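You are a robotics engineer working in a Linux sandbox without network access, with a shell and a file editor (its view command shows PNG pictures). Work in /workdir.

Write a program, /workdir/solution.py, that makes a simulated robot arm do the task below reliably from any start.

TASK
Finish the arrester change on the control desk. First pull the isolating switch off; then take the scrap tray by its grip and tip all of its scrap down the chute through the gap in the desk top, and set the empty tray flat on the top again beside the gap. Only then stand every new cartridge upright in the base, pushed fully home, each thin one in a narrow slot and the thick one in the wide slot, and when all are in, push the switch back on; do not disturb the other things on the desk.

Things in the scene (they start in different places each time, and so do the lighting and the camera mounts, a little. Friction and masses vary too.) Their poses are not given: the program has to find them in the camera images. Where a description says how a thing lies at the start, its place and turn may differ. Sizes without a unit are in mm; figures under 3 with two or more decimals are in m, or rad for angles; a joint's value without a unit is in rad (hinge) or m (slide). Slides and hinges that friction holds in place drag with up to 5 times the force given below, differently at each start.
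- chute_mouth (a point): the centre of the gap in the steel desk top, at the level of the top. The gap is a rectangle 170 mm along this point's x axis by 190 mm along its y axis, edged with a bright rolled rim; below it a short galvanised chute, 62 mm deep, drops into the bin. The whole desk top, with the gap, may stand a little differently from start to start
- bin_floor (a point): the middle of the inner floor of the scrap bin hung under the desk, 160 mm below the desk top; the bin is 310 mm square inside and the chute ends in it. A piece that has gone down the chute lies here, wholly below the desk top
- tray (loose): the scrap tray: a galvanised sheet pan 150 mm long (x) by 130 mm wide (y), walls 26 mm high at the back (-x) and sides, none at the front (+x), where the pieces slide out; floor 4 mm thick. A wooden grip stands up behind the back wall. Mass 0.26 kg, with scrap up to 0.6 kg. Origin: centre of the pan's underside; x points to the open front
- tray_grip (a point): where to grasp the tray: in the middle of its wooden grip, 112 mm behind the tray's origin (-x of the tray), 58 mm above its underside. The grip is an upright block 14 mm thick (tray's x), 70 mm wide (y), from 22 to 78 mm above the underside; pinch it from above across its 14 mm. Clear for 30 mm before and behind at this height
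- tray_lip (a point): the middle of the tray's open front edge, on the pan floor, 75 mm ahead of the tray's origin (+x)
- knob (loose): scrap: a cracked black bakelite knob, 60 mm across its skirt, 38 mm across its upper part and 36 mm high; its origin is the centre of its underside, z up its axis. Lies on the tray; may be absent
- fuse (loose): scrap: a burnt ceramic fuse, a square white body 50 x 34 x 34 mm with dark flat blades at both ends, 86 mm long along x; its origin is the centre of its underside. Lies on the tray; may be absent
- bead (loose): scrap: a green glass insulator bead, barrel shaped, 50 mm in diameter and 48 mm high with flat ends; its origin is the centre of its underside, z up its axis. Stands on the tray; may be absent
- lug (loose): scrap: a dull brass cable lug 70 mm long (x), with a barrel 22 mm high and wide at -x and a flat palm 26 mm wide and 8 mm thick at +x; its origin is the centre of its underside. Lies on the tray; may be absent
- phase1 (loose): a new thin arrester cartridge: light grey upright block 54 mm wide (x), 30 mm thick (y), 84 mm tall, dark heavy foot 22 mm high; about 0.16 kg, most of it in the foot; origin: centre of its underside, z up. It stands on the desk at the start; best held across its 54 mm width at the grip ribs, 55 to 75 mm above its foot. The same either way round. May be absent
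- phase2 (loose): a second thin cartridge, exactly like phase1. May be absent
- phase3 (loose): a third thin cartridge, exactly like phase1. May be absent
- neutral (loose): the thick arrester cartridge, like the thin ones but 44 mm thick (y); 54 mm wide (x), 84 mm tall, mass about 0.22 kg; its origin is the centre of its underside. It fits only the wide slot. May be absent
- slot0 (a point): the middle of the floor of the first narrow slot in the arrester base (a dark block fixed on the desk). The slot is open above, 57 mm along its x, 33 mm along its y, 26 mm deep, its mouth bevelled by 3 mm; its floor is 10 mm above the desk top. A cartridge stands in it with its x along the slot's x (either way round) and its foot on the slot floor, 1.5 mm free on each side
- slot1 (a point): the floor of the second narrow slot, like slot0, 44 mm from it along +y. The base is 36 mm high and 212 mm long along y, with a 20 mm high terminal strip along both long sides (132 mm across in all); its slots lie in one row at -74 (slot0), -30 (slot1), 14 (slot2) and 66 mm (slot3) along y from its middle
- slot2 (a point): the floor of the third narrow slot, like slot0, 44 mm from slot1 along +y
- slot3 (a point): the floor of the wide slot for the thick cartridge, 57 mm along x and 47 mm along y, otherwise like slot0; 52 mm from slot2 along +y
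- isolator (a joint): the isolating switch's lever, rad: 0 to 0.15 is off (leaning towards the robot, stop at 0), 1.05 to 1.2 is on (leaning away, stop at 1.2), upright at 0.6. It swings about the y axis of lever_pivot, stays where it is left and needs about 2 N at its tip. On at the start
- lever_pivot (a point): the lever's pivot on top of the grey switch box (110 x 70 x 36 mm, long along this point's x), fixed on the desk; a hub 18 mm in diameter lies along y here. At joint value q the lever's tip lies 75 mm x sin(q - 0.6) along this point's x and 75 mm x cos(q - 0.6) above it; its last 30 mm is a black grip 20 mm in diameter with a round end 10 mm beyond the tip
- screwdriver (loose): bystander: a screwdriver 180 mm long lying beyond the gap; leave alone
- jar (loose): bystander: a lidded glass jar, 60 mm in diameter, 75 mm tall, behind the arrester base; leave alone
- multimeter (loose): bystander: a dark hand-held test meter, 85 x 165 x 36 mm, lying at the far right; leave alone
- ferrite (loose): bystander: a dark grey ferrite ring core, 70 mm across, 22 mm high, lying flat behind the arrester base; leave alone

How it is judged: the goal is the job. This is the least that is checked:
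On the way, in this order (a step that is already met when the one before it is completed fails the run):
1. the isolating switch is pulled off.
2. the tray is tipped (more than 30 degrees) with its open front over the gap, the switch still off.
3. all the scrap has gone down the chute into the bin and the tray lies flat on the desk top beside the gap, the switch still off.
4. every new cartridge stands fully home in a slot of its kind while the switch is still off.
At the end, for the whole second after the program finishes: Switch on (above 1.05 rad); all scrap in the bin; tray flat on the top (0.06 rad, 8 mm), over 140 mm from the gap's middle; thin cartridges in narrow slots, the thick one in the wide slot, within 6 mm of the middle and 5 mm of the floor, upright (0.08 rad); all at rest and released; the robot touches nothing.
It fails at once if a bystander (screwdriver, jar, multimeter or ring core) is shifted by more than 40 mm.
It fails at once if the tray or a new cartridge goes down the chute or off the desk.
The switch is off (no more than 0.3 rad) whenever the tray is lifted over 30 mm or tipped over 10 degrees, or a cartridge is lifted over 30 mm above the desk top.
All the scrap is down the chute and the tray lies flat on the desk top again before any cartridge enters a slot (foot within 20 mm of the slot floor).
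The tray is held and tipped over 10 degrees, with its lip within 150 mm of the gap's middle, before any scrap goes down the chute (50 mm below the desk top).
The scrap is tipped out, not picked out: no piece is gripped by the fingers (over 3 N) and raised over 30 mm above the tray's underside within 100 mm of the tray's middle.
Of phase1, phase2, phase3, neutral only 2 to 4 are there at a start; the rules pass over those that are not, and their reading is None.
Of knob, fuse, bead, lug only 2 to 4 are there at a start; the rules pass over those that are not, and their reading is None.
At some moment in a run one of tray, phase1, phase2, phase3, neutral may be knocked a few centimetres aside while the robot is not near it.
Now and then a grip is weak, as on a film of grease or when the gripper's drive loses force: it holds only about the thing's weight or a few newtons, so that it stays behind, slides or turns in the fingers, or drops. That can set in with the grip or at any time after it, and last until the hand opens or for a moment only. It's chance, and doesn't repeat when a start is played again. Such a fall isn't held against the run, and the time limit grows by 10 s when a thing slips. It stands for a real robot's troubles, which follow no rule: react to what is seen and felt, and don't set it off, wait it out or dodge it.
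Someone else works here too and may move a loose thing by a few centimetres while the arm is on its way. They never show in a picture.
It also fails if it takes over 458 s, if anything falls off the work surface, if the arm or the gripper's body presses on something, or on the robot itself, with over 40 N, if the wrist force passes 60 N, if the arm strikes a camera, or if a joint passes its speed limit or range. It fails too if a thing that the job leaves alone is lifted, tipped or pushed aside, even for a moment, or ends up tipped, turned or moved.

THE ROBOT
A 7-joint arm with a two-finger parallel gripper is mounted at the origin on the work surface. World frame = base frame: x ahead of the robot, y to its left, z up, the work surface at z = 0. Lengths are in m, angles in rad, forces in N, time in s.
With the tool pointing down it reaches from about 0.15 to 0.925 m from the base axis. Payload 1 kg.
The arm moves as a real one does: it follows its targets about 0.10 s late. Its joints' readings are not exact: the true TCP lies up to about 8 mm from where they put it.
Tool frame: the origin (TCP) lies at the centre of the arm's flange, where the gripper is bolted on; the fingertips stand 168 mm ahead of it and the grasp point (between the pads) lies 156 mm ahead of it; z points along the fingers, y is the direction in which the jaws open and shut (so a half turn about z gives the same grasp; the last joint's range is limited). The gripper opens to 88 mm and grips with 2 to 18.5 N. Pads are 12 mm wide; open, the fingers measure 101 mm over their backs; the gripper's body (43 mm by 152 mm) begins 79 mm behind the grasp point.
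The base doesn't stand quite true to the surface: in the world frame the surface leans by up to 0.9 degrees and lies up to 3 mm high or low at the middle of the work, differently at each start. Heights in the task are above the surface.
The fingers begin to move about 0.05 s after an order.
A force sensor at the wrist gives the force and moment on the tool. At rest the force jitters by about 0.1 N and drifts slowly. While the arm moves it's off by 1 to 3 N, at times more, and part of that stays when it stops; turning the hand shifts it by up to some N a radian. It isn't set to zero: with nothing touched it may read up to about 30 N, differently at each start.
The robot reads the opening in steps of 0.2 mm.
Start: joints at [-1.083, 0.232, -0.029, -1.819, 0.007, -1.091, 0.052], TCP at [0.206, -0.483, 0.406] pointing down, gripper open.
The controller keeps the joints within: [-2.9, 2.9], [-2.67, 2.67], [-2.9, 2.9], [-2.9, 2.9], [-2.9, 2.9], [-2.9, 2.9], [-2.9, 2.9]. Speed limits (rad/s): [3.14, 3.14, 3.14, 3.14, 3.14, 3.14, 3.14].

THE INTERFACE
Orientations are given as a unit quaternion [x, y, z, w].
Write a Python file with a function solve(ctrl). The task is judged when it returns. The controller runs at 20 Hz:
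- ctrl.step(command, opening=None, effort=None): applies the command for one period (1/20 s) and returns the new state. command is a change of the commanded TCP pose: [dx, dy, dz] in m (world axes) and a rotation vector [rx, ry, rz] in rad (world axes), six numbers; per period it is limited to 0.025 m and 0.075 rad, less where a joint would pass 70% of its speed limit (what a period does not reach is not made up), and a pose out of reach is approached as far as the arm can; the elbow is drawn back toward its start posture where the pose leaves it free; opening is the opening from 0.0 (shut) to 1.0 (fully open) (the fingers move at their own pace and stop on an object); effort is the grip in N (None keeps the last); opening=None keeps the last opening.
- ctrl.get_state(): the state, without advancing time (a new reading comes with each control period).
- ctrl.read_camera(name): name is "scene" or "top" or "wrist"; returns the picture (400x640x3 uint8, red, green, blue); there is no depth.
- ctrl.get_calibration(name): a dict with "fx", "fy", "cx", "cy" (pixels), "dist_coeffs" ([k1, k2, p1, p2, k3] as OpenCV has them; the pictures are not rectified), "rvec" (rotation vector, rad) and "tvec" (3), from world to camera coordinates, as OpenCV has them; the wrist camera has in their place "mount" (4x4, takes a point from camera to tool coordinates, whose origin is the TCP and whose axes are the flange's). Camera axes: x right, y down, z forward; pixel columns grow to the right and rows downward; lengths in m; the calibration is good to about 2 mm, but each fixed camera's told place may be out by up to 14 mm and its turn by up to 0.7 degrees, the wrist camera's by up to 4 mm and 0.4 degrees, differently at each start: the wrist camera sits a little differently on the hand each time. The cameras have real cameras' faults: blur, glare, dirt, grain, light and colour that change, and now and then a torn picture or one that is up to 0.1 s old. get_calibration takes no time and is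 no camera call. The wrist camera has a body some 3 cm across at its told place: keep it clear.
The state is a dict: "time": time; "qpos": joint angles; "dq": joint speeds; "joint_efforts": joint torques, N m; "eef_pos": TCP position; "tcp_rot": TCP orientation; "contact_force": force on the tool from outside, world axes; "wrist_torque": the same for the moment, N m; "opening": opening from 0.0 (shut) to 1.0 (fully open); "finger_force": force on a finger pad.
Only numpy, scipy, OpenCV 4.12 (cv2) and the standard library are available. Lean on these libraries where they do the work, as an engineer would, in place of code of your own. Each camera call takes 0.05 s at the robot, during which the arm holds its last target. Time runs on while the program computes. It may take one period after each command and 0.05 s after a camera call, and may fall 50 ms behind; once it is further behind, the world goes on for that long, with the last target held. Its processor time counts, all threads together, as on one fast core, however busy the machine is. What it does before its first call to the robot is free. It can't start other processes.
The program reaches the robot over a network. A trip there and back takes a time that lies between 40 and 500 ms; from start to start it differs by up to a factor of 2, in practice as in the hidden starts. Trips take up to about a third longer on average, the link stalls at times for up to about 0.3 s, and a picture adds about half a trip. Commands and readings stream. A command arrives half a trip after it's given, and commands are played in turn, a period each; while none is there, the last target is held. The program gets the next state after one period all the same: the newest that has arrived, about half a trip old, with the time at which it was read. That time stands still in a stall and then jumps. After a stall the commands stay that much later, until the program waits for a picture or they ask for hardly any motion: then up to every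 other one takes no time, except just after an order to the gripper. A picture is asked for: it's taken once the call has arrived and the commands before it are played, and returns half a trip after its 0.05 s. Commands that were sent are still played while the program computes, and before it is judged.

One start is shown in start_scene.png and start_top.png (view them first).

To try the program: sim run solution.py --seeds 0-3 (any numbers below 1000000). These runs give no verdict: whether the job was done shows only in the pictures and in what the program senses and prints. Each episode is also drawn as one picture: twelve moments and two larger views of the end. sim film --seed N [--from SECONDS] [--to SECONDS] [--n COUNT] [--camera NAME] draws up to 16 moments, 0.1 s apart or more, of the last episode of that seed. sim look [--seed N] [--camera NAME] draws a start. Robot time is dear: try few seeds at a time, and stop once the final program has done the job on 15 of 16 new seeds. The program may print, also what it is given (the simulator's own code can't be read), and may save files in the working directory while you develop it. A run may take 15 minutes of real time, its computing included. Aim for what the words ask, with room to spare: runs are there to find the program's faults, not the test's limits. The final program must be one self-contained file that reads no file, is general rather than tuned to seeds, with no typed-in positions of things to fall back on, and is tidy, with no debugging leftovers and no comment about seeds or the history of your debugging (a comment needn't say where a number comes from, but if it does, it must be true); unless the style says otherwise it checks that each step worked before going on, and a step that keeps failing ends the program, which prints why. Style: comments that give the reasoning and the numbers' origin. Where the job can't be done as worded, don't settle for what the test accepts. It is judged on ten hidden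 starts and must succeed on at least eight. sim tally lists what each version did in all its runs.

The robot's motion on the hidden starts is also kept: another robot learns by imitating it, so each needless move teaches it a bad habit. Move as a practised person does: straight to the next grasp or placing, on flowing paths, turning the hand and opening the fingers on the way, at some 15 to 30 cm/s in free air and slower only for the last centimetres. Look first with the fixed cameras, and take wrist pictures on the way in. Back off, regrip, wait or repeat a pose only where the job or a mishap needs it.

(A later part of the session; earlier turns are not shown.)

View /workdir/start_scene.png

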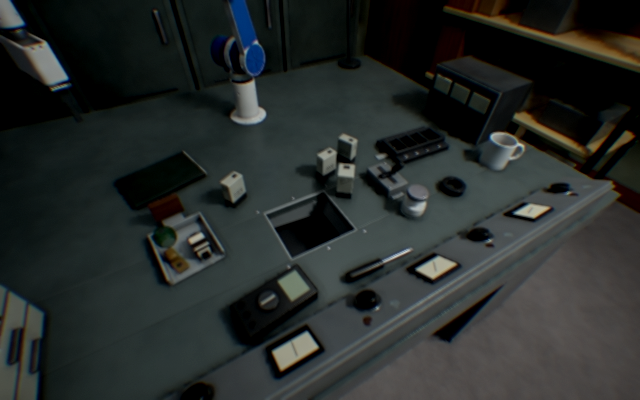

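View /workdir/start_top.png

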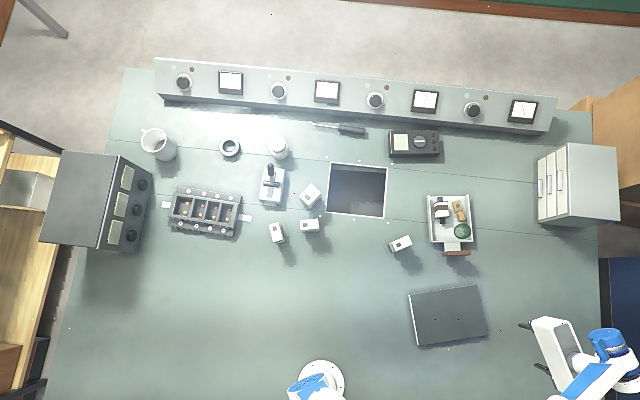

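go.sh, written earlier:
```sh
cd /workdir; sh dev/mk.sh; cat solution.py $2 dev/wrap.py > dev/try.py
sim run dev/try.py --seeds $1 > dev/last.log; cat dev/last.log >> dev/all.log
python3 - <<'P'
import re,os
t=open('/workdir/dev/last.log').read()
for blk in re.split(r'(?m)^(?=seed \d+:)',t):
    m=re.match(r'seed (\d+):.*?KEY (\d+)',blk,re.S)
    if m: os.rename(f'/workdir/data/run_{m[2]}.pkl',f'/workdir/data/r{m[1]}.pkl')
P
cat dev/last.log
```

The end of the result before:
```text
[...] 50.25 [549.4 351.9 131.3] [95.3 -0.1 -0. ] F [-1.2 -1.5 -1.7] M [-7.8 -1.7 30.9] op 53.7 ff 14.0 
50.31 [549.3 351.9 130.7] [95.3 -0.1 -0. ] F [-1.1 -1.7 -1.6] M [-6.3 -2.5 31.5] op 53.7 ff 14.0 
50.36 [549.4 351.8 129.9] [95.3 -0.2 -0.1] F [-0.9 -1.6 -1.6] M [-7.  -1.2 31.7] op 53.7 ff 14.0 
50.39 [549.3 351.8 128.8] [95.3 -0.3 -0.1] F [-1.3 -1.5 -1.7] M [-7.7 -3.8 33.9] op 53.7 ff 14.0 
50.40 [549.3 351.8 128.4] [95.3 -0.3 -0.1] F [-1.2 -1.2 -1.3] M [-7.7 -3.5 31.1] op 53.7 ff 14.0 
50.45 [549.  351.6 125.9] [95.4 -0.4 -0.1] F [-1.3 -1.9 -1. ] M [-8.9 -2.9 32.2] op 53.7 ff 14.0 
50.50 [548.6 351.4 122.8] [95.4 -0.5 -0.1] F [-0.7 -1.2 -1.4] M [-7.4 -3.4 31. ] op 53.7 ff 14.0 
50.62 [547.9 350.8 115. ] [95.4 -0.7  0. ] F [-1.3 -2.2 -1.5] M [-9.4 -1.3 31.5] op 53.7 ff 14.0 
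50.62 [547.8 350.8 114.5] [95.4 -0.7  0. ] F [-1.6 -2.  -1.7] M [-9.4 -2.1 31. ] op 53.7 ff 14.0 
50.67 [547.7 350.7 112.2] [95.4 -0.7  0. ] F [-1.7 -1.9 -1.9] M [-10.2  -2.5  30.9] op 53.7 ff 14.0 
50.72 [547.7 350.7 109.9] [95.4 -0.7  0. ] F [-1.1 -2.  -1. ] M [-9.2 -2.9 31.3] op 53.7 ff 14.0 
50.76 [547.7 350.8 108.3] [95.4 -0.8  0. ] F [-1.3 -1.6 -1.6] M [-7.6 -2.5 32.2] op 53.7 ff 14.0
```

```bash
cd /workdir; sed -i 's/rectangle(12.8, 0, 84, 14/rectangle(12.1, 0, 84, 14/' src/b_models.py; sed -i 's/(12.8 + x, y, 84)/(12.1 + x, y, 84)/' src/e_desk.py
sed -i 's/beyond = goal + 0.08 \* np.sign(goal - self.angle)           # 6 mm more/beyond = goal + 0.04 * np.sign(goal - self.angle)           # 3 mm more/' src/g_job.py
cat > dev/probe2.py <<'E'

def _measure(self, cartridge, held, settle=3):
    arm, desk = self.arm, self.desk
    view = arm.look(settle)
    held = self.in_hand(view, cartridge, held)
    view.blocked += [(c.pose, c.box + np.outer((-1, 1), (MM, MM, MM))) for c in desk.cartridges]
    match = find_near(view, BASE, desk.base, 0.02, 0.04, 0.002, np.array([0.006, 0.006, 0.03, 0.01, 0.01, 0.004]))
    log("base", round(match.score, 2), show(match.pose), np.round((match.pose - desk.base)[:3, 3] * 1e3, 1))
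    desk.base = match.pose
    return held

def _insert(self, cartridge, held):
    arm, desk = self.arm, self.desk
    slot = self.slot_for(cartridge)
    aim = np.array([-0.7, -0.2])
    def target(aim):
        half_turns = round((yaw_of(cartridge.pose) - yaw_of(desk.base)) / np.pi)
        home = desk.slot_pose(slot) @ pose(*np.multiply(aim, MM), 0, half_turns * np.pi)
        hand = stance_pose(arm.stance); foot = (hand @ held)[:3, 3]
        yaw = arm.stance[3] + wrap(yaw_of(home) - yaw_of(hand @ held))
        return upright(home[:3, 3] - apply(pose(yaw=yaw), held[:3, 3]), yaw)
    held = _measure(self, cartridge, held)
    log('PROBE', slot)
    for attempt in range(5):
        arm.follow([(raised(target(aim), 0.032), 0.06)])
        held = _measure(self, cartridge, held)
        at = target(aim); f0 = arm.force; m0 = np.array(arm.state['wrist_torque'])
        arm.follow([(raised(at, 0.02), 0.02)]); arm.hold(10)
        F = arm.force - f0; M = np.array(arm.state['wrist_torque']) - m0 - np.cross([0, 0, -0.218], F)
        off = inv(desk.slot_pose(slot)) @ arm.hand @ held
        log('rim', show(off), F.round(1), (np.array([-M[1], M[0]]) / max(F[2], 1) * 1e3).round(0))
        if F[2] < 5: break
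        c = np.array([-M[1], M[0], 0]) @ desk.base[:3, :3] / F[2]
        k = np.argmax(np.abs(c[:2]) / (27, cartridge.thickness / 2)); aim[k] -= 1.8 * np.sign(c[k])
    arm.follow([(raised(at, 0.016), 0.03)]); arm.hold(10)
    log('WALLS', aim)
    for k in (0, 1):
        d = np.r_[desk.base[:3, k] * 0.0045, 0, 0, 0]; mid = raised(at, 0.016)
        arm.follow([(mid + d, 0.006), (mid - d, 0.006), (mid, 0.006)])
    arm.hold(10)
    log('FLOOR')
    held = _measure(self, cartridge, held) if 0 else held
    arm.follow([(raised(at, 0.006), 0.03), (raised(at, -0.003), 0.008)]); arm.hold(10)
    log('END')
    arm.look(0)
    cartridge.pose, cartridge.slot = desk.slot_pose(slot), slot
    arm.jaws(0.074); arm.hold(2)
CartridgeWork.insert = _insert
E
sh dev/go.sh 7-10 dev/probe2.py | grep -v -e 'top:' -e 'wrist:' -e '#0 '
```

```text
seed 7: ran (95.18 s, 1.27 s of it while the program computed)
  peaks (forces smoothed over 0.04 s; joint_speed as a share of its limit): {'wrist_N': 34.44, 'joint_speed': 0.52}; upsets: ['phase1 knocked at 33.3 s']
  printed:
      1.0 #1 fingers 0.96 [-1.4 -0.1 -1.9] [-0. -0. -0.]
      5.2 #2 switch 0.85 [558.4 233.4   0. ] [2.6 0.  0. ] [-3.2 -4.4  0. ]
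      5.2 #2 lever 1.115 0.98 1.7
      8.4 #3 lever -0.02 0.67 1.6
     12.5 #4 tray 0.96 [ 495.2 -401.1    1.8] [22.1 -0.3  0. ] [0.2 1.3 1.8]
     21.9 #7 down 0.97 [ 541.7 -371.    -0.9] [91.  -0.6  0.2]
     30.1 #10 held 0.86 [ -0.4   0.5 -59.8] [-90.    0.   -0.9] 53.7
     30.1 #10 base 0.82 [418.3 309.8   6.8] [-11.5   0.1   0.1] [8.3 5.8 6.8]
     30.1 #10 PROBE 3
     31.4 #11 held 0.78 [ -0.7   0.5 -59.4] [-90.    0.1  -1.4] 53.7
     31.4 #11 base 0.84 [418.2 309.6   7.9] [-11.5   0.1   0.3] [-0.1 -0.2  1.1]
     32.9 #11 rim [-1.  -1.1 20.5] [-180.     0.2   -1. ] [-0.2  0.1  0.2] [ 36. -14.]
     34.0 #11 WALLS [-0.7 -0.2]
     41.4 #11 FLOOR
     43.8 #11 END
     51.0 #15 held 0.92 [  0.8   0.7 -62.1] [90.1 -0.1  0.2] 53.7
     51.0 #15 base 0.74 [417.4 307.2   9. ] [-11.8  -0.    0.1] [-0.8 -2.5  1.1]
     51.0 #15 PROBE 2
     52.3 #16 held 0.98 [  0.7   0.8 -61.8] [90.1 -0.2  0.5] 53.7
     52.3 #16 base 0.8 [416.8 306.9   9.1] [-11.8  -0.    0.1] [-0.6 -0.3  0.1]
     54.0 #16 rim [-1.2 -0.8 20.3] [-180.    -0.3    0.6] [0.3 0.3 0.2] [-56. -74.]
     55.0 #16 WALLS [-0.7 -0.2]
     62.4 #16 FLOOR
     64.8 #16 END
     72.6 #20 held 0.79 [ -0.2   0.5 -61.6] [-90.   -0.1  -1. ] 54.0
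     72.6 #20 base 0.77 [417.  307.1   8.2] [-11.8   0.    0.1] [ 0.2  0.2 -0.9]
     72.6 #20 PROBE 1
     74.0 #21 held 0.87 [ -0.5   0.4 -61.6] [-90.1  -0.2  -1.7] 54.0
     74.0 #21 base 0.76 [416.9 307.3   8.6] [-11.8   0.    0.1] [-0.1  0.2  0.4]
     75.5 #21 rim [-0.6 -0.  20.8] [ 0.  -0.2 -1.7] [ 0.  -0.2  0.3] [-5. 50.]
     76.6 #21 WALLS [-0.7 -0.2]
     84.0 #21 FLOOR
     86.4 #21 END
     89.3 #23 switch 0.84 [562.2 235.4   2.7] [ 3.3 -0.   0. ] [3.8 2.1 2.7]
     89.3 #23 lever -0.035 0.65 2.3
     92.6 #24 lever 1.16 0.94 5.3
    Done.
    KEY 1799221820924800
seed 8: ran (93.64 s, 1.28 s of it while the program computed)
  peaks (forces smoothed over 0.04 s; joint_speed as a share of its limit): {'wrist_N': 18.93, 'joint_speed': 0.47}; upsets: ['phase3 knocked at 17.2 s', 'phase1 was moved 16 mm at 26.9 s']
  printed:
      1.2 #1 fingers 0.88 [-0.3 -0.6 -1.8] [0. 0. 0.]
      5.4 #2 switch 0.84 [673.3  96.3   5. ] [-25.1   0.   -0. ] [-1.7  4.   5. ]
      5.4 #2 lever 1.11 0.73 0.5
      8.5 #3 lever 0.045 0.71 0.6
     12.4 #4 tray 0.97 [ 527.  -386.4    4. ] [58.2  0.1  0.1] [-0.5  1.7 -1. ]
     21.0 #7 down 0.86 [ 555.4 -244.5    2.6] [89.9  0.2 -0.3]
     28.5 #10 held 0.84 [  1.1   0.2 -63.2] [90.1  0.   0.1] 53.7
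     28.5 #10 base 0.8 [585.9 346.4   5.5] [-1.  0.  0.] [ 0.8 -1.7  0.4]
     28.5 #10 PROBE 2
     29.9 #11 held 0.85 [  1.1   0.3 -63.1] [90.2  0.   0.1] 53.7
     29.9 #11 base 0.83 [585.7 346.8   5.6] [-1. -0.  0.] [-0.2  0.3  0.2]
     31.6 #11 rim [-1.1 -0.2 20.1] [-180.    -0.     0.1] [ 0.5  0.  -0.1] [-116.   -3.]
     32.6 #11 WALLS [-0.7 -0.2]
     40.0 #11 FLOOR
     42.4 #11 END
     50.0 #15 held 0.81 [ -1.6   0.  -61.8] [89.9  0.1  0.7] 53.7
     50.0 #15 base 0.84 [585.6 346.6   5.2] [-1.   0.1 -0. ] [-0.2 -0.1 -0.4]
     50.0 #15 PROBE 1
     51.4 #16 held 0.8 [ -1.7   0.1 -61.4] [89.9  0.1  0.9] 53.7
     51.4 #16 base 0.85 [585.7 346.8   5.2] [-1.1  0.1 -0. ] [ 0.1  0.1 -0.1]
     53.0 #16 rim [-0.8 -0.  20.1] [-180.     0.2    0.9] [ 0.4 -0.2 -0.1] [-75.  30.]
     54.0 #16 WALLS [-0.7 -0.2]
     61.4 #16 FLOOR
     63.8 #16 END
     70.6 #20 held 0.85 [  0.9   0.2 -62.6] [-89.9  -0.1  -0.2] 53.7
     70.6 #20 base 0.77 [586.1 346.9   5.5] [-0.9  0.   0. ] [0.4 0.2 0.3]
     70.6 #20 PROBE 0
     72.0 #21 held 0.79 [  0.9   0.2 -62.5] [-89.8  -0.1  -0.2] 53.7
     72.0 #21 base 0.78 [586.2 346.6   5.3] [-0.9  0.  -0. ] [ 0.1 -0.3 -0.2]
     73.6 #21 rim [-0.8  0.  20.3] [ 0.  -0.1 -0.2] [-0.3 -0.4 -0.3] [63. 82.]
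     74.6 #21 WALLS [-0.7 -0.2]
     82.0 #21 FLOOR
     84.4 #21 END
     87.4 #23 switch 0.85 [672.9  95.6   4.7] [-25.2   0.   -0. ] [-0.3 -0.6 -0.3]
     87.4 #23 lever 0.035 0.97 0.9
     90.9 #24 lever 1.185 0.69 2.5
    Done.
    KEY 1799221784805967
seed 9: ran (71.14 s, 1.09 s of it while the program computed)
  peaks (forces smoothed over 0.04 s; joint_speed as a share of its limit): {'wrist_N': 19.89, 'joint_speed': 0.54}; upsets: ['phase3 was moved 22 mm at 7.3 s', 'neutral knocked at 43.3 s']
  printed:
      1.0 #1 fingers 0.93 [-1.6  2.5 -1.7] [-0. -0. -0.]
      4.9 #2 switch 0.83 [610.2 126.4   2.3] [ 1. -0. -0.] [-13.  -10.4   2.3]
      4.9 #2 lever 1.09 0.86 1.2
      8.2 #3 lever 0.06 0.71 4.5
     11.7 #4 tray 0.96 [ 486.9 -343.1    5.2] [97.6  0.1  0.1] [-1.9  1.3  2.9]
     19.7 #7 down 0.89 [ 570.8 -286.6    3.9] [89.5  0.5 -0.3]
     27.4 #10 held 0.85 [ -0.8   0.4 -62.1] [90.  -0.   0.1] 53.7
     27.4 #10 base 0.93 [521.7 417.4   4.4] [10.1  0.1  0. ] [1.7 1.6 2.2]
     27.4 #10 PROBE 3
     28.7 #11 held 0.84 [ -1.    0.5 -62.1] [90.  -0.   0.4] 53.7
     28.7 #11 base 0.93 [520.6 418.3   3.9] [10.2  0.   0.1] [-1.   0.9 -0.5]
     30.2 #11 rim [-0.9 -0.7 20.3] [-0.  -0.   0.3] [-0.   0.   0.1] [16.  7.]
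     31.3 #11 WALLS [-0.7 -0.2]
     38.7 #11 FLOOR
     41.1 #11 END
     48.7 #15 held 0.8 [  1.5   0.4 -60.9] [90.1  0.1  0.4] 53.7
     48.7 #15 base 0.9 [520.5 418.3   3.3] [10.1  0.1  0. ] [-0.1 -0.  -0.6]
     48.7 #15 PROBE 2
     50.0 #16 held 0.81 [  1.5   0.4 -60.6] [90.1  0.   0.6] 53.7
     50.0 #16 base 0.94 [520.7 418.4   3.6] [10.1  0.   0.1] [0.2 0.1 0.3]
     51.6 #16 rim [-0.8 -0.7 19.9] [-0.   0.   0.4] [0.3 0.2 0.2] [-83. -51.]
     52.6 #16 WALLS [-0.7 -0.2]
     60.0 #16 FLOOR
     62.4 #16 END
     65.4 #18 switch 0.83 [609.7 126.4   2.3] [1.5 0.  0. ] [-0.5 -0.   0.1]
     65.4 #18 lever 0.09 0.73 1.8
     68.5 #19 lever 1.2 0.89 3.0
    Done.
    KEY 1799221767342217
seed 10: ran (73.17 s, 1.47 s of it while the program computed)
  peaks (forces smoothed over 0.04 s; joint_speed as a share of its limit): {'wrist_N': 35.79, 'joint_speed': 0.5}; upsets: ['phase3 knocked at 17.9 s']
  printed:
      1.1 #1 fingers 0.96 [ 0.6 -1.6  0.7] [-0. -0. -0.]
      5.5 #2 switch 0.83 [672.  131.8   1.1] [ 9.2  0.  -0. ] [-1.6 -5.2  1.1]
      5.5 #2 lever 1.135 0.95 0.7
      8.7 #3 lever 0.05 0.69 0.7
     11.8 #4 tray 0.97 [ 487.8 -294.8    4.1] [166.7  -0.1   0.1] [ 2.3 -3.3  3.1]
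     20.4 #7 down 0.95 [ 561.4 -289.2    1.9] [89.  -0.7  0.3]
     27.9 #10 held 0.77 [ -0.5   0.5 -61.6] [90.  -0.1  0.5] 53.7
     27.9 #10 base 0.87 [529.9 347.4   8.8] [5.7 0.1 0.2] [4.3 1.1 7.7]
     27.9 #10 PROBE 3
     29.1 #11 held 0.82 [ -0.8   0.6 -61.6] [90.  -0.2  0.9] 53.7
     29.1 #11 base 0.88 [529.  348.5   9. ] [5.8 0.  0.2] [-0.8  1.1  0.2]
     30.7 #11 rim [-0.8 -0.8 20.7] [ 0.  -0.2  0.6] [0.1 0.1 0.2] [-51. -29.]
     31.8 #11 WALLS [-0.7 -0.2]
     39.2 #11 FLOOR
     41.6 #11 END
     49.1 #15 held 0.96 [  2.3   0.6 -60.3] [-90.    0.   -0.4] 53.7
     49.1 #15 base 0.86 [528.8 345.7   9.6] [ 5.8 -0.   0.1] [-0.3 -2.8  0.7]
     49.1 #15 PROBE 2
     50.5 #16 held 0.98 [  2.2   0.7 -60. ] [-90.    0.1  -0.7] 53.7
     50.5 #16 base 0.85 [528.4 345.6   9. ] [ 5.8 -0.   0.1] [-0.4 -0.1 -0.6]
     52.1 #16 rim [-0.9 -0.1 20.6] [ 0.   0.2 -0.7] [ 0.2 -0.3 -0. ] [-31.  59.]
     53.2 #16 WALLS [-0.7 -0.2]
     60.5 #16 FLOOR
     63.0 #16 END
     66.0 #18 switch 0.8 [673.4 134.7  -0.6] [8.8 0.  0. ] [ 1.5  2.9 -1.7]
     66.0 #18 lever 0.015 0.7 4.4
     69.3 #19 lever 1.165 0.29 3.5
    switching on: the lever is not to be seen
     70.5 #20 switch 0.84 [672.2 132.8   1.8] [ 9.4  0.  -0. ] [-1.2 -1.9  2.4]
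     70.5 #20 lever 1.215 0.97 1.8
    Done.
    KEY 1799221761940532
seed 7 drawn, picture: /workdir/pics/film_42_7.png
seed 8 drawn, picture: /workdir/pics/film_42_8.png
seed 9 drawn, picture: /workdir/pics/film_42_9.png
seed 10 drawn, picture: /workdir/pics/film_42_10.png
4 run
```

```bash
cd /workdir/dev; cat > walls.py <<'E'
from off import *
import re
num=lambda l:[float(x) for x in re.findall(r'-?\d+\.\d*',l[l.index('['):])]
tm=lambda l: float(l.split()[0])
cells=[]
for s in sys.argv[1:]:
    r=run(s); L=r['log']
    for k,l in enumerate(L):
        if 'PROBE' not in l: continue
        slot=int(l.split()[-1]); ests=[(P(*num(L[j])[:6]),P(*num(L[j+1])[:6])) for j in (k-2,k+1)]
        tw,tf,te=[tm(next(x for x in L[k:] if w in x)) for w in('WALLS','FLOOR','END')]
        def trace(a,b,e):
            h,B=ests[e]; out=[]
            S=[x[3] for x in r['steps'] if a<=x[3]['time']<=b]; f0=np.mean([x['contact_force'] for x in S[:4]],0)
            for st in S:
                H=rigid(Rotation.from_quat(st['tcp_rot']).as_rotvec(),st['eef_pos'])@FLANGE_TO_HAND
                p=(inv(B)@H@h)[:3,3]*1e3-(0,SLOT_Y[slot],10); out.append(np.r_[p,(st['contact_force']-f0)@B[:3,:3],st['time']])
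            return np.array(out)
        A=trace(tw,tf,1); d=(trace(tw,tf,0)-A)[0,:3]; Fl=trace(tf,te,1)
        im=np.full((260,780,3),255,np.uint8)
        half=np.argmax(A[:,6]>tw+3.7)
        for c,(T,i,j,sc) in enumerate(((A[:half],0,3,12),(A[half:],1,4,24),(Fl,2,5,5))):
            o=260*c+130
            for g in range(-5,6): cv2.line(im,(o+g*24,0),(o+g*24,260),(220,220,220) if g else (120,120,120),1)
            cv2.line(im,(o-130,130),(o+130,130),(150,150,150),1)
            T=T[abs(T[:,i])<5.3]
            cv2.polylines(im,[np.c_[o+T[:,i]*24,130-T[:,j]*sc].astype(np.int32)],False,(200,0,0),1,cv2.LINE_AA)
        hy=np.degrees(wrap(yaw_of(rigid(Rotation.from_quat(r['pics'][int(l.split()[1][1:])][2]['tcp_rot']).as_rotvec())@FLANGE_TO_HAND)))
        cv2.putText(im,f's{s} slot{slot} yaw{hy:.0f} 1st-2nd {d.round(1)} pitch {num(L[k-2])[5]}',(5,20),0,0.55,(0,0,0),1)
        cells.append(im)
save('a',tile(cells,2))
E
python3 walls.py 7 8 9 10
```

View /workdir/pics/a.png

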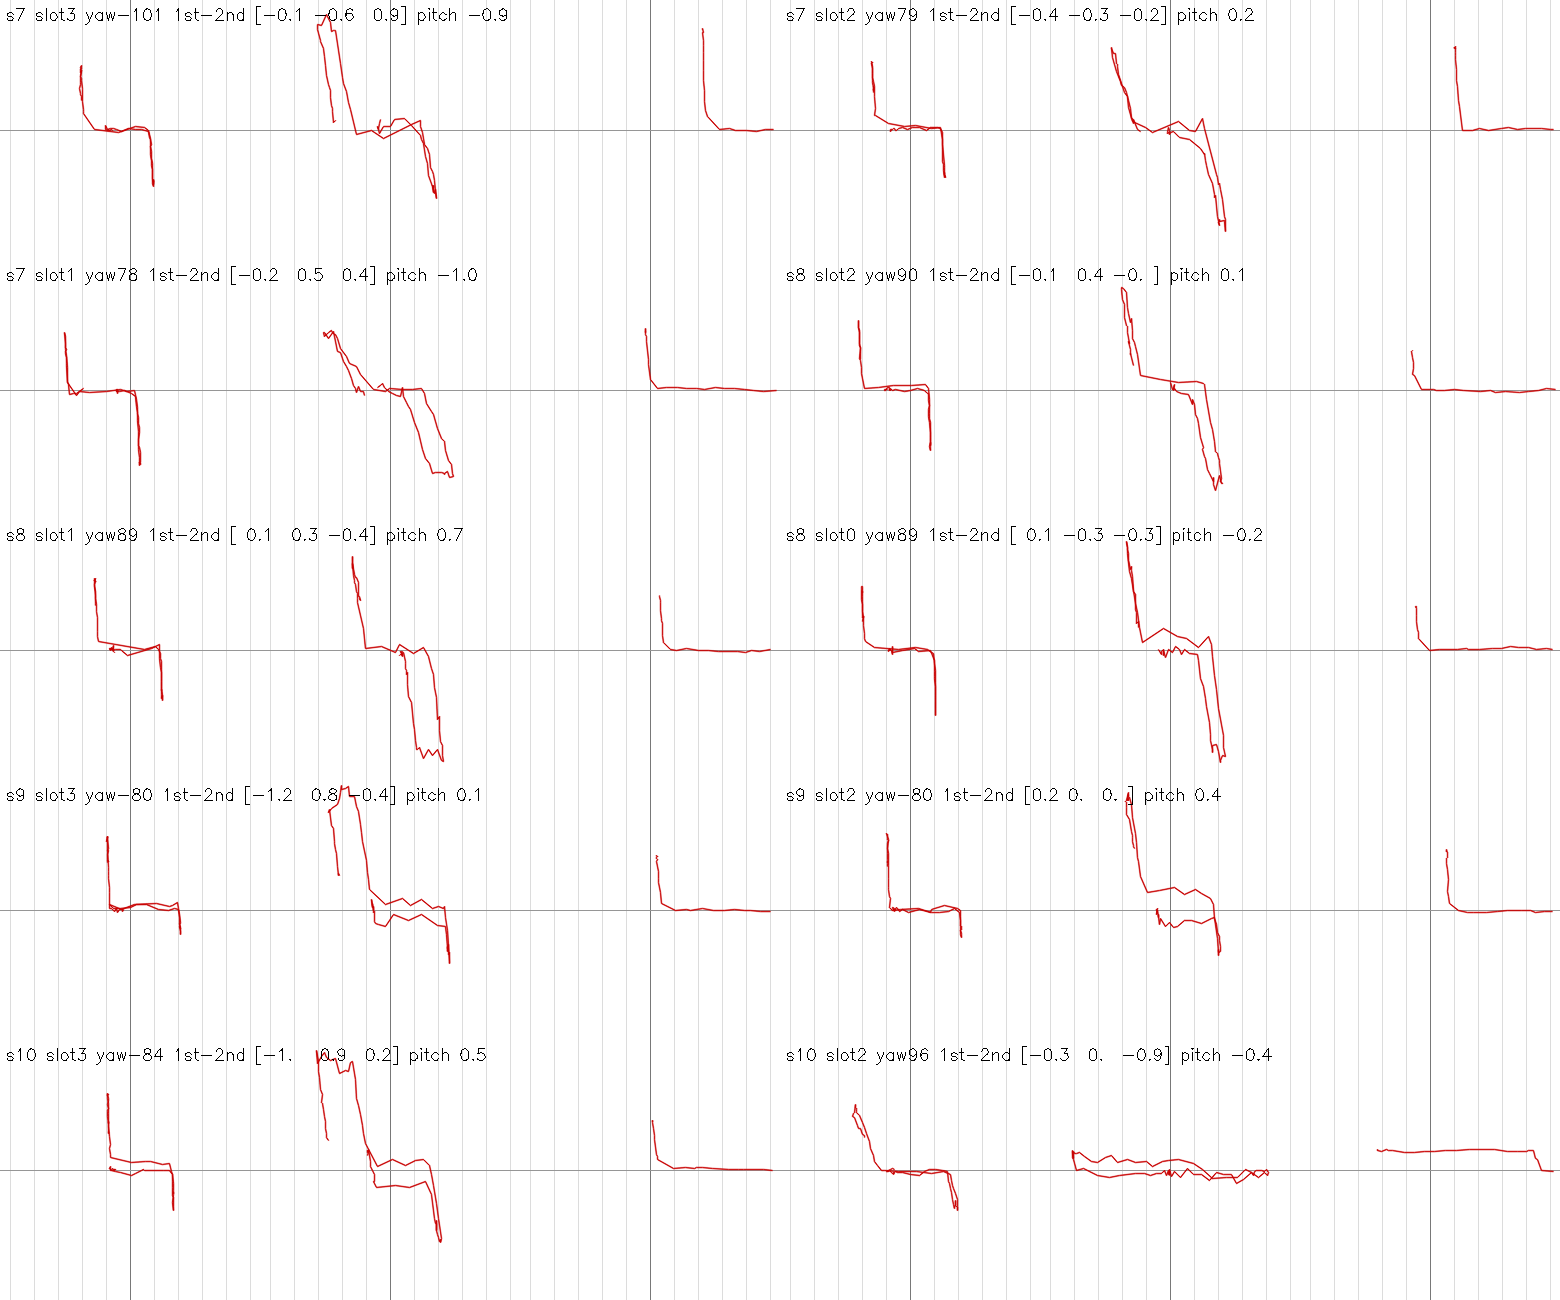

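```bash
cd /workdir/dev; cat > track.py <<'E'
from off import *
for s in sys.argv[1:]:
    r=run(s); L=r['log']; st0=r['pics'][0][2]
    p=np.array(st0['eef_pos']); R=Rotation.from_quat(st0['tcp_rot']); C=[]
    for c,o,e,st in r['steps']:
        p=p+c[:3]; R=Rotation.from_rotvec(c[3:])*R; C.append(p+R.apply([0,0,.156+.062]))
    foot=lambda st: st['eef_pos']+Rotation.from_quat(st['tcp_rot']).apply([0,0,.218])
    T=np.array([x[3]['time'] for x in r['steps']])
    for k,l in enumerate(L):
        if 'PROBE' not in l: continue
        i=int(l.split()[1][1:]); out=[]
        for j in (i,i+1): out.append((foot(r['pics'][j][2])-C[r['pics'][j][3]-1])*1e3)
        for w in('rim','WALLS'):
            n=np.argmin(abs(T-float(next(x for x in L[k:] if w in x).split()[0]))); out.append((foot(r['steps'][n][3])-C[n])*1e3)
        n=r['pics'][i][3]
        print(s,l.split()[-1],*[o.round(1) for o in out],'approach',((C[n-4]-C[n-9])*1e3).round(0))
E
python3 track.py 7 8 9 10; python3 ../dev/plot.py 10 53 63.5 6
```

```text
7 3 [-0.2 -1.1  1.2] [-0.1 -0.6  0.9] [-0.5 -1.   0.5] [-0.  -0.5  0.8] approach [ 8. 12. -1.]
7 2 [-0.2 -0.2  0.8] [-0.7 -0.6  0.3] [-0.7 -0.5  0.3] [-0.   0.   0.7] approach [ 0.  0. -8.]
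7 1 [0.2 0.3 1.2] [0.  0.1 0.7] [0.1 0.1 0.8] [0.1 0.1 0.7] approach [  0.   0. -12.]
8 2 [-0.3 -0.2  0.8] [-0.7 -0.1 -0. ] [-0.6 -0.1  0.1] [-0.1  0.2  0.3] approach [ 5.  9. -2.]
8 1 [-0.1  0.  -0.4] [-0.2  0.1 -0.3] [-0.1  0.1  0.1] [0.1 0.3 1.4] approach [  0.   0. -10.]
8 0 [-0.2  0.4  0.3] [-0.1  0.2  0.3] [-0.1  0.2  0.3] [-0.1  0.2  0.3] approach [  0.   0. -10.]
9 3 [ 0.  -0.8  0.4] [ 0.1 -0.5  0.4] [-0.1 -0.5  0.3] [ 0.4 -0.1  0.6] approach [ 2. 17. -3.]
9 2 [ 0.1 -0.6 -0.4] [-0.1 -0.6 -0.6] [ 0.  -0.5 -0.1] [ 0.2 -0.4  0.8] approach [  0.   0. -11.]
10 3 [ 0.  -0.7  0.7] [ 0.1 -0.6  0.8] [ 0.1 -0.6  0.8] [ 0.1 -0.5  0.8] approach [ 2. 13. -4.]
10 2 [-0.5 -0.3  0.7] [-0.7 -0.3  0.3] [-0.1  0.1  0.7] [0.  0.1 0.7] approach [  0.   0. -12.]
53.12 [527.4 357.3  95.9] [95.9 -0.1 -0. ] F [ 0.9 -0.4 -1.3] M [-17. -36.  68.] op 53.7 ff 18.5 
53.42 [527.  357.   95.6] [95.9 -0.1  0. ] F [ 0.7 -0.4 -1.4] M [-17.9 -34.8  68.5] op 53.7 ff 18.5 
53.73 [527.2 357.2  95.7] [95.9 -0.1  0. ] F [ 0.5 -0.3 -1.4] M [-17.6 -35.6  68.3] op 53.7 ff 18.5 
54.03 [528.2 357.4  95.8] [95.8 -0.1 -0. ] F [ 0.4 -0.4 -1.2] M [-16.2 -34.3  67.5] op 53.7 ff 18.5 
54.32 [529.5 357.4  95.7] [95.8 -0.1  0. ] F [-0.2 -0.3 -1.4] M [-17.4 -23.2  67.1] op 53.7 ff 18.5 
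54.62 [529.9 357.7  95.2] [95.9 -0.1  0.1] F [-2.3 -0.9 -0.9] M [-24.3  24.3  64.6] op 53.7 ff 18.5 
54.92 [529.9 357.7  95.3] [95.9 -0.1  0.1] F [-2.3 -0.7 -1.5] M [-26.3  27.4  65.6] op 53.7 ff 18.5 
55.21 [529.6 357.5  95.6] [95.8 -0.1 -0.1] F [-0.4 -0.7 -1.5] M [-17.3 -14.   66.9] op 53.7 ff 18.5 
55.53 [527.4 357.   96.1] [95.8 -0.1 -0.1] F [ 0.7 -0.6 -1.5] M [-15.5 -34.3  66.6] op 53.7 ff 18.5 
55.83 [526.1 356.9  96.3] [95.8 -0.1 -0.2] F [ 2.6 -0.2 -2.1] M [-10.8 -80.8  65.6] op 53.7 ff 18.5 
56.13 [525.5 356.8  96.9] [95.8 -0.2 -0.3] F [ 5.6 -0.1 -1. ] M [  -2.  -142.8   66.4] op 53.7 ff 18.5 
56.42 [525.4 356.6  96.9] [95.8 -0.2 -0.2] F [ 5.6  0.2 -1.4] M [   2.6 -144.8   67.2] op 54.0 ff 18.5 
56.73 [525.9 356.8  96.2] [95.8 -0.1 -0. ] F [ 4.3 -0.1 -0.6] M [  -8.8 -115.1   65.7] op 53.7 ff 18.5 
57.03 [526.3 357.1  95.3] [95.9 -0.1  0.1] F [ 3.  -0.5 -1. ] M [-12.6 -87.3  64.8] op 53.7 ff 18.5 
57.33 [526.4 358.1  95.3] [95.9 -0.1  0.1] F [ 2.4 -0.5 -1.7] M [-16.3 -68.7  65. ] op 53.7 ff 18.5 
57.61 [526.2 359.9  95.4] [95.9 -0.1  0.1] F [ 1.8 -0.9 -1.3] M [-16.8 -52.9  66.6] op 53.7 ff 18.5 
57.91 [526.2 361.2  95.4] [95.9 -0.1  0.1] F [ 0.6 -0.6 -1.2] M [-20.5 -37.8  66.3] op 53.7 ff 18.5 
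58.21 [526.6 360.7  95.5] [95.9 -0.1  0. ] F [ 0.7 -0.6 -1.4] M [-16.7 -35.6  67.9] op 53.7 ff 18.5 
58.50 [526.9 359.   95.1] [95.9 -0.1  0. ] F [ 0.8 -0.8 -1.5] M [-12.  -34.1  67. ] op 53.7 ff 18.5 
58.82 [527.3 356.5  95.7] [95.9 -0.1 -0. ] F [ 0.2 -0.4 -1.7] M [-11.  -33.2  67.3] op 53.7 ff 18.5 
59.12 [527.6 354.5  95.7] [95.9 -0.1 -0. ] F [ 0.6 -0.  -1.5] M [ -9.4 -33.4  66.6] op 53.7 ff 18.5 
59.42 [527.7 353.2  95.8] [95.8 -0.1 -0. ] F [ 0.3  0.1 -1.7] M [ -7.9 -34.   66.6] op 53.7 ff 18.5 
59.72 [527.6 353.2  95.8] [95.8 -0.1 -0. ] F [ 0.8 -0.1 -1.6] M [-15.5 -35.3  67.7] op 53.7 ff 18.5 
60.03 [527.6 355.8  96.2] [95.8 -0.1 -0. ] F [ 0.4 -0.7 -1.3] M [-16.4 -35.4  66.7] op 53.7 ff 18.5 
60.31 [527.3 357.1  95.8] [95.8 -0.1 -0. ] F [ 0.8 -0.7 -1.3] M [-17.4 -33.9  67.2] op 53.7 ff 18.5 
60.58 [527.2 357.3  95.7] [95.9 -0.1 -0. ] F [ 0.7 -0.7 -1.4] M [-18.8 -35.   67.8] op 53.7 ff 18.5 
60.92 [527.3 357.2  95.7] [95.8 -0.1 -0. ] F [ 0.7 -0.4 -1.7] M [-17.6 -33.9  67.1] op 53.7 ff 18.5 
61.21 [528.  357.7  93.5] [95.8 -0.1 -0.1] F [ 0.8 -0.6 -1.4] M [-17.8 -34.9  67.4] op 53.7 ff 18.5 
61.52 [527.3 357.4  85.5] [95.9 -0.1  0. ] F [ 0.5 -0.8 -1.7] M [-16.1 -35.4  66.9] op 53.7 ff 18.5 
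61.82 [527.6 357.2  83.4] [95.8 -0.1 -0. ] F [ 0.5 -0.9  1. ] M [-20.3 -21.4  68.4] op 53.7 ff 18.5 
62.08 [528.  357.6  81.7] [95.8 -0.2 -0.1] F [ 0.6 -0.6  2.8] M [-18.4 -26.5  66.6] op 53.7 ff 18.5 
62.42 [527.8 357.5  78.4] [95.8 -0.1 -0.1] F [ 1.  -0.1  2.2] M [-14.  -43.2  66.3] op 53.7 ff 18.5 
62.73 [527.5 357.1  76.8] [95.8 -0.1 -0. ] F [ 1.4 -0.4  2.6] M [-15.  -44.1  66.9] op 53.7 ff 18.5 
63.47 [527.3 357.1  76.7] [95.9 -0.1 -0. ] F [ 1.6 -0.4  2.6] M [-15.8 -43.7  69.1] op 53.7 ff 18.5 ORDER 0.84
```

```bash
cd /workdir/dev; cat > mom.py <<'E'
from off import *
cells=[]
for s in sys.argv[1:]:
    r=run(s); L=r['log']
    i=int([l for l in L if ' tray ' in l][1].split()[1][1:]); j=int([l for l in L if ' down ' in l][0].split()[1][1:])
    S=[x[3] for x in r['steps'][r['pics'][i][3]:r['pics'][j][3]+3]]
    H=[rigid(Rotation.from_quat(st['tcp_rot']).as_rotvec(),st['eef_pos'])@FLANGE_TO_HAND for st in S]
    M=np.array([st['wrist_torque']@h[:3,:3] for st,h in zip(S,H)]); F=np.array([st['contact_force']@h[:3,:3] for st,h in zip(S,H)]); t=np.array([x['time'] for x in S]); t-=t[0]
    M-=M[:8].mean(0); F-=F[:8].mean(0)
    im=np.full((300,640,3),255,np.uint8)
    for g in np.arange(-1.5,1.6,.5): cv2.line(im,(0,int(150-g*100)),(640,int(150-g*100)),(220,220,220),1)
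    for v,c in ((M[:,0],(255,0,0)),(M[:,1],(0,160,0)),(F[:,2]/10,(0,0,255)),(F[:,1]/10,(255,0,255)),(np.array([lean_of(h) for h in H]),(0,0,0)),(np.array([h[2,3] for h in H])*5,(150,150,150)),(np.array([x['opening']*88/100 for x in S]),(255,160,0))):
        cv2.polylines(im,[np.c_[t*60,150-v*100].astype(np.int32)],False,c,1,cv2.LINE_AA)
    cv2.putText(im,s,(5,20),0,0.6,(0,0,0),1); cells.append(im)
save('a',tile(cells,3))
E
python3 mom.py 0 1 2 4 5 6 7 8 9 10
```

View /workdir/pics/a.png

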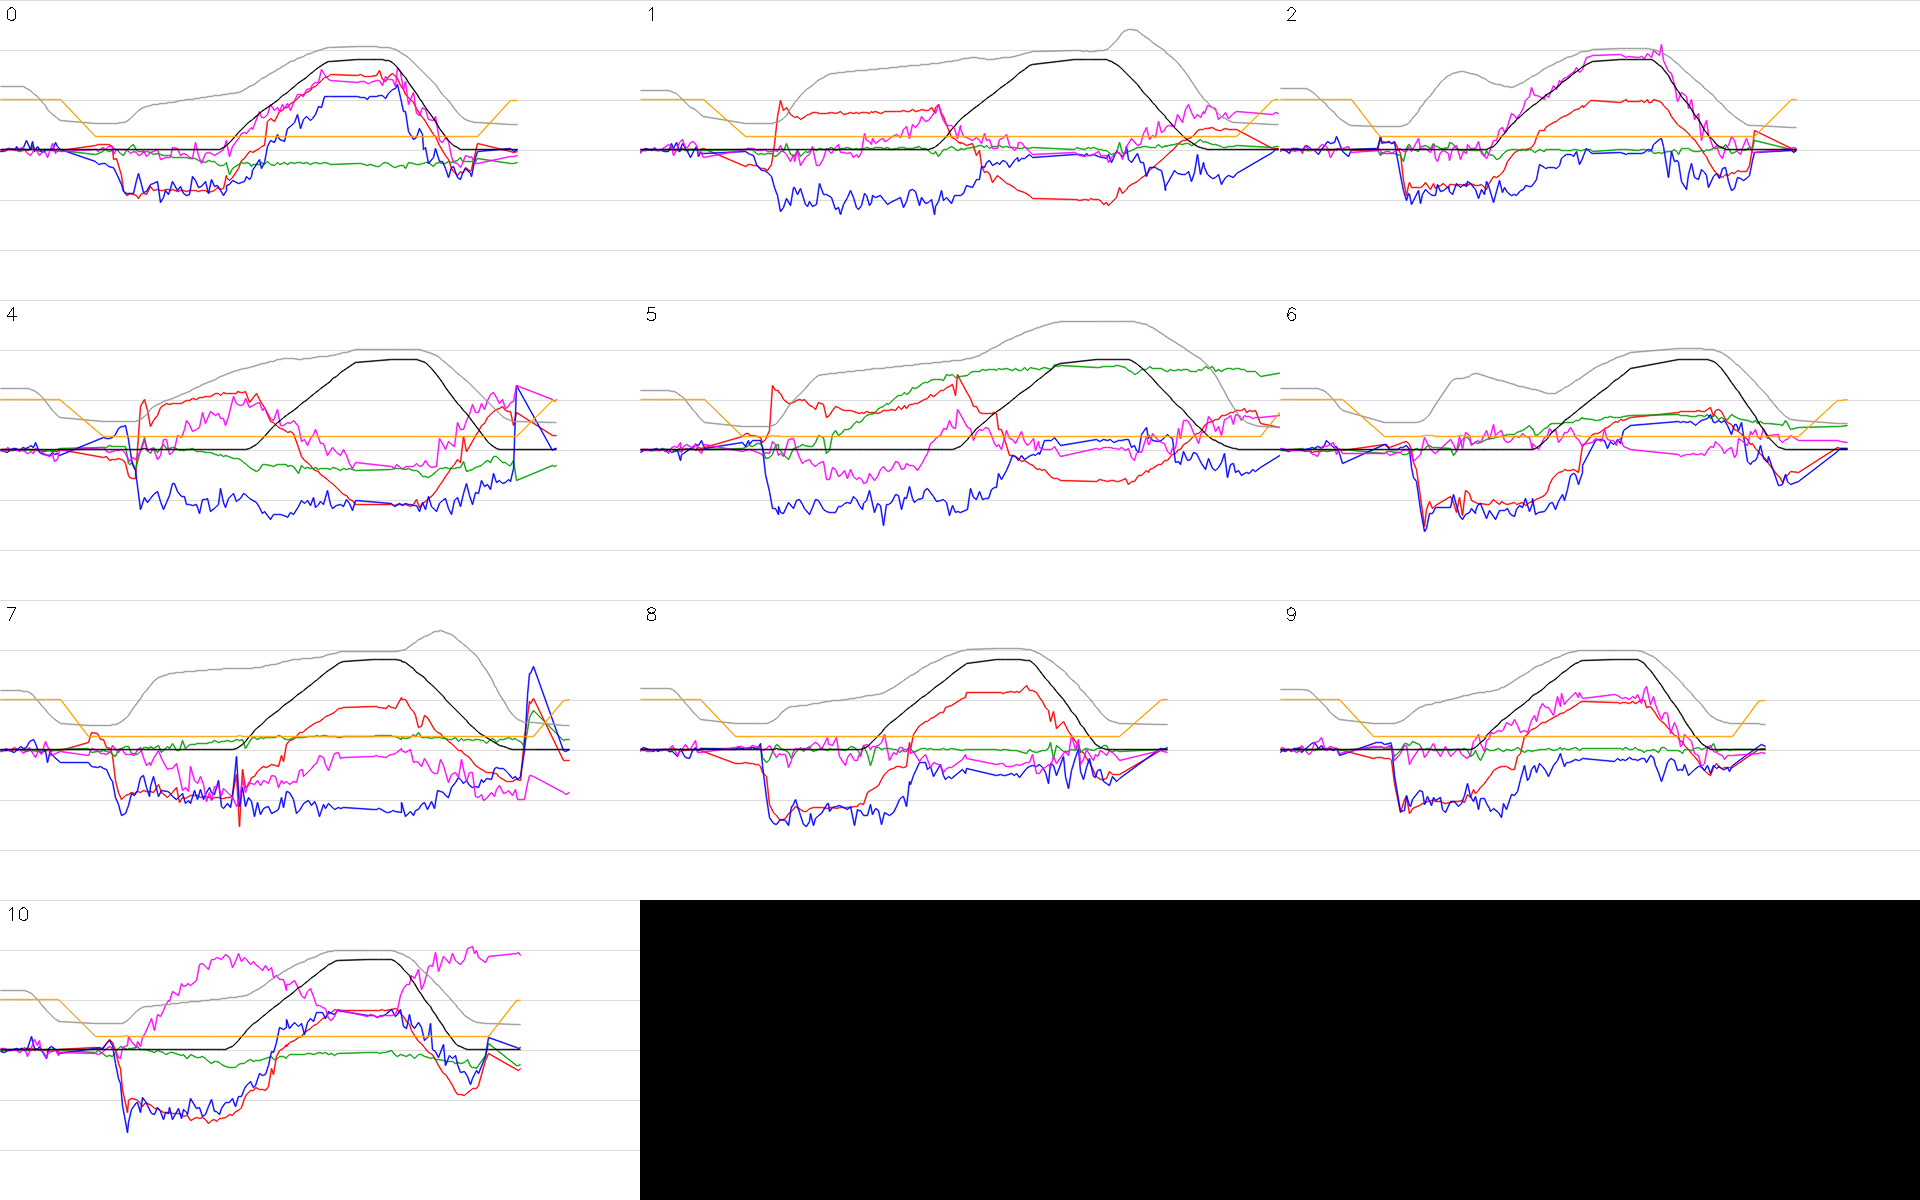

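```bash
cd /workdir/dev; cat > pp.py <<'E'
from off import *
cells=[]
for s in sys.argv[1:]:
    r=run(s); L=r['log']
    j=int([l for l in L if ' down ' in l][0].split()[1][1:])
    cells+= [r['pics'][k][1] for k in (j-3,j-1,j,j+2)]
save('a',cv2.resize(tile(cells,4),None,fx=.75,fy=.75,interpolation=cv2.INTER_AREA))
E
python3 pp.py 0 4 5 7 9 10
```

View /workdir/pics/a.png

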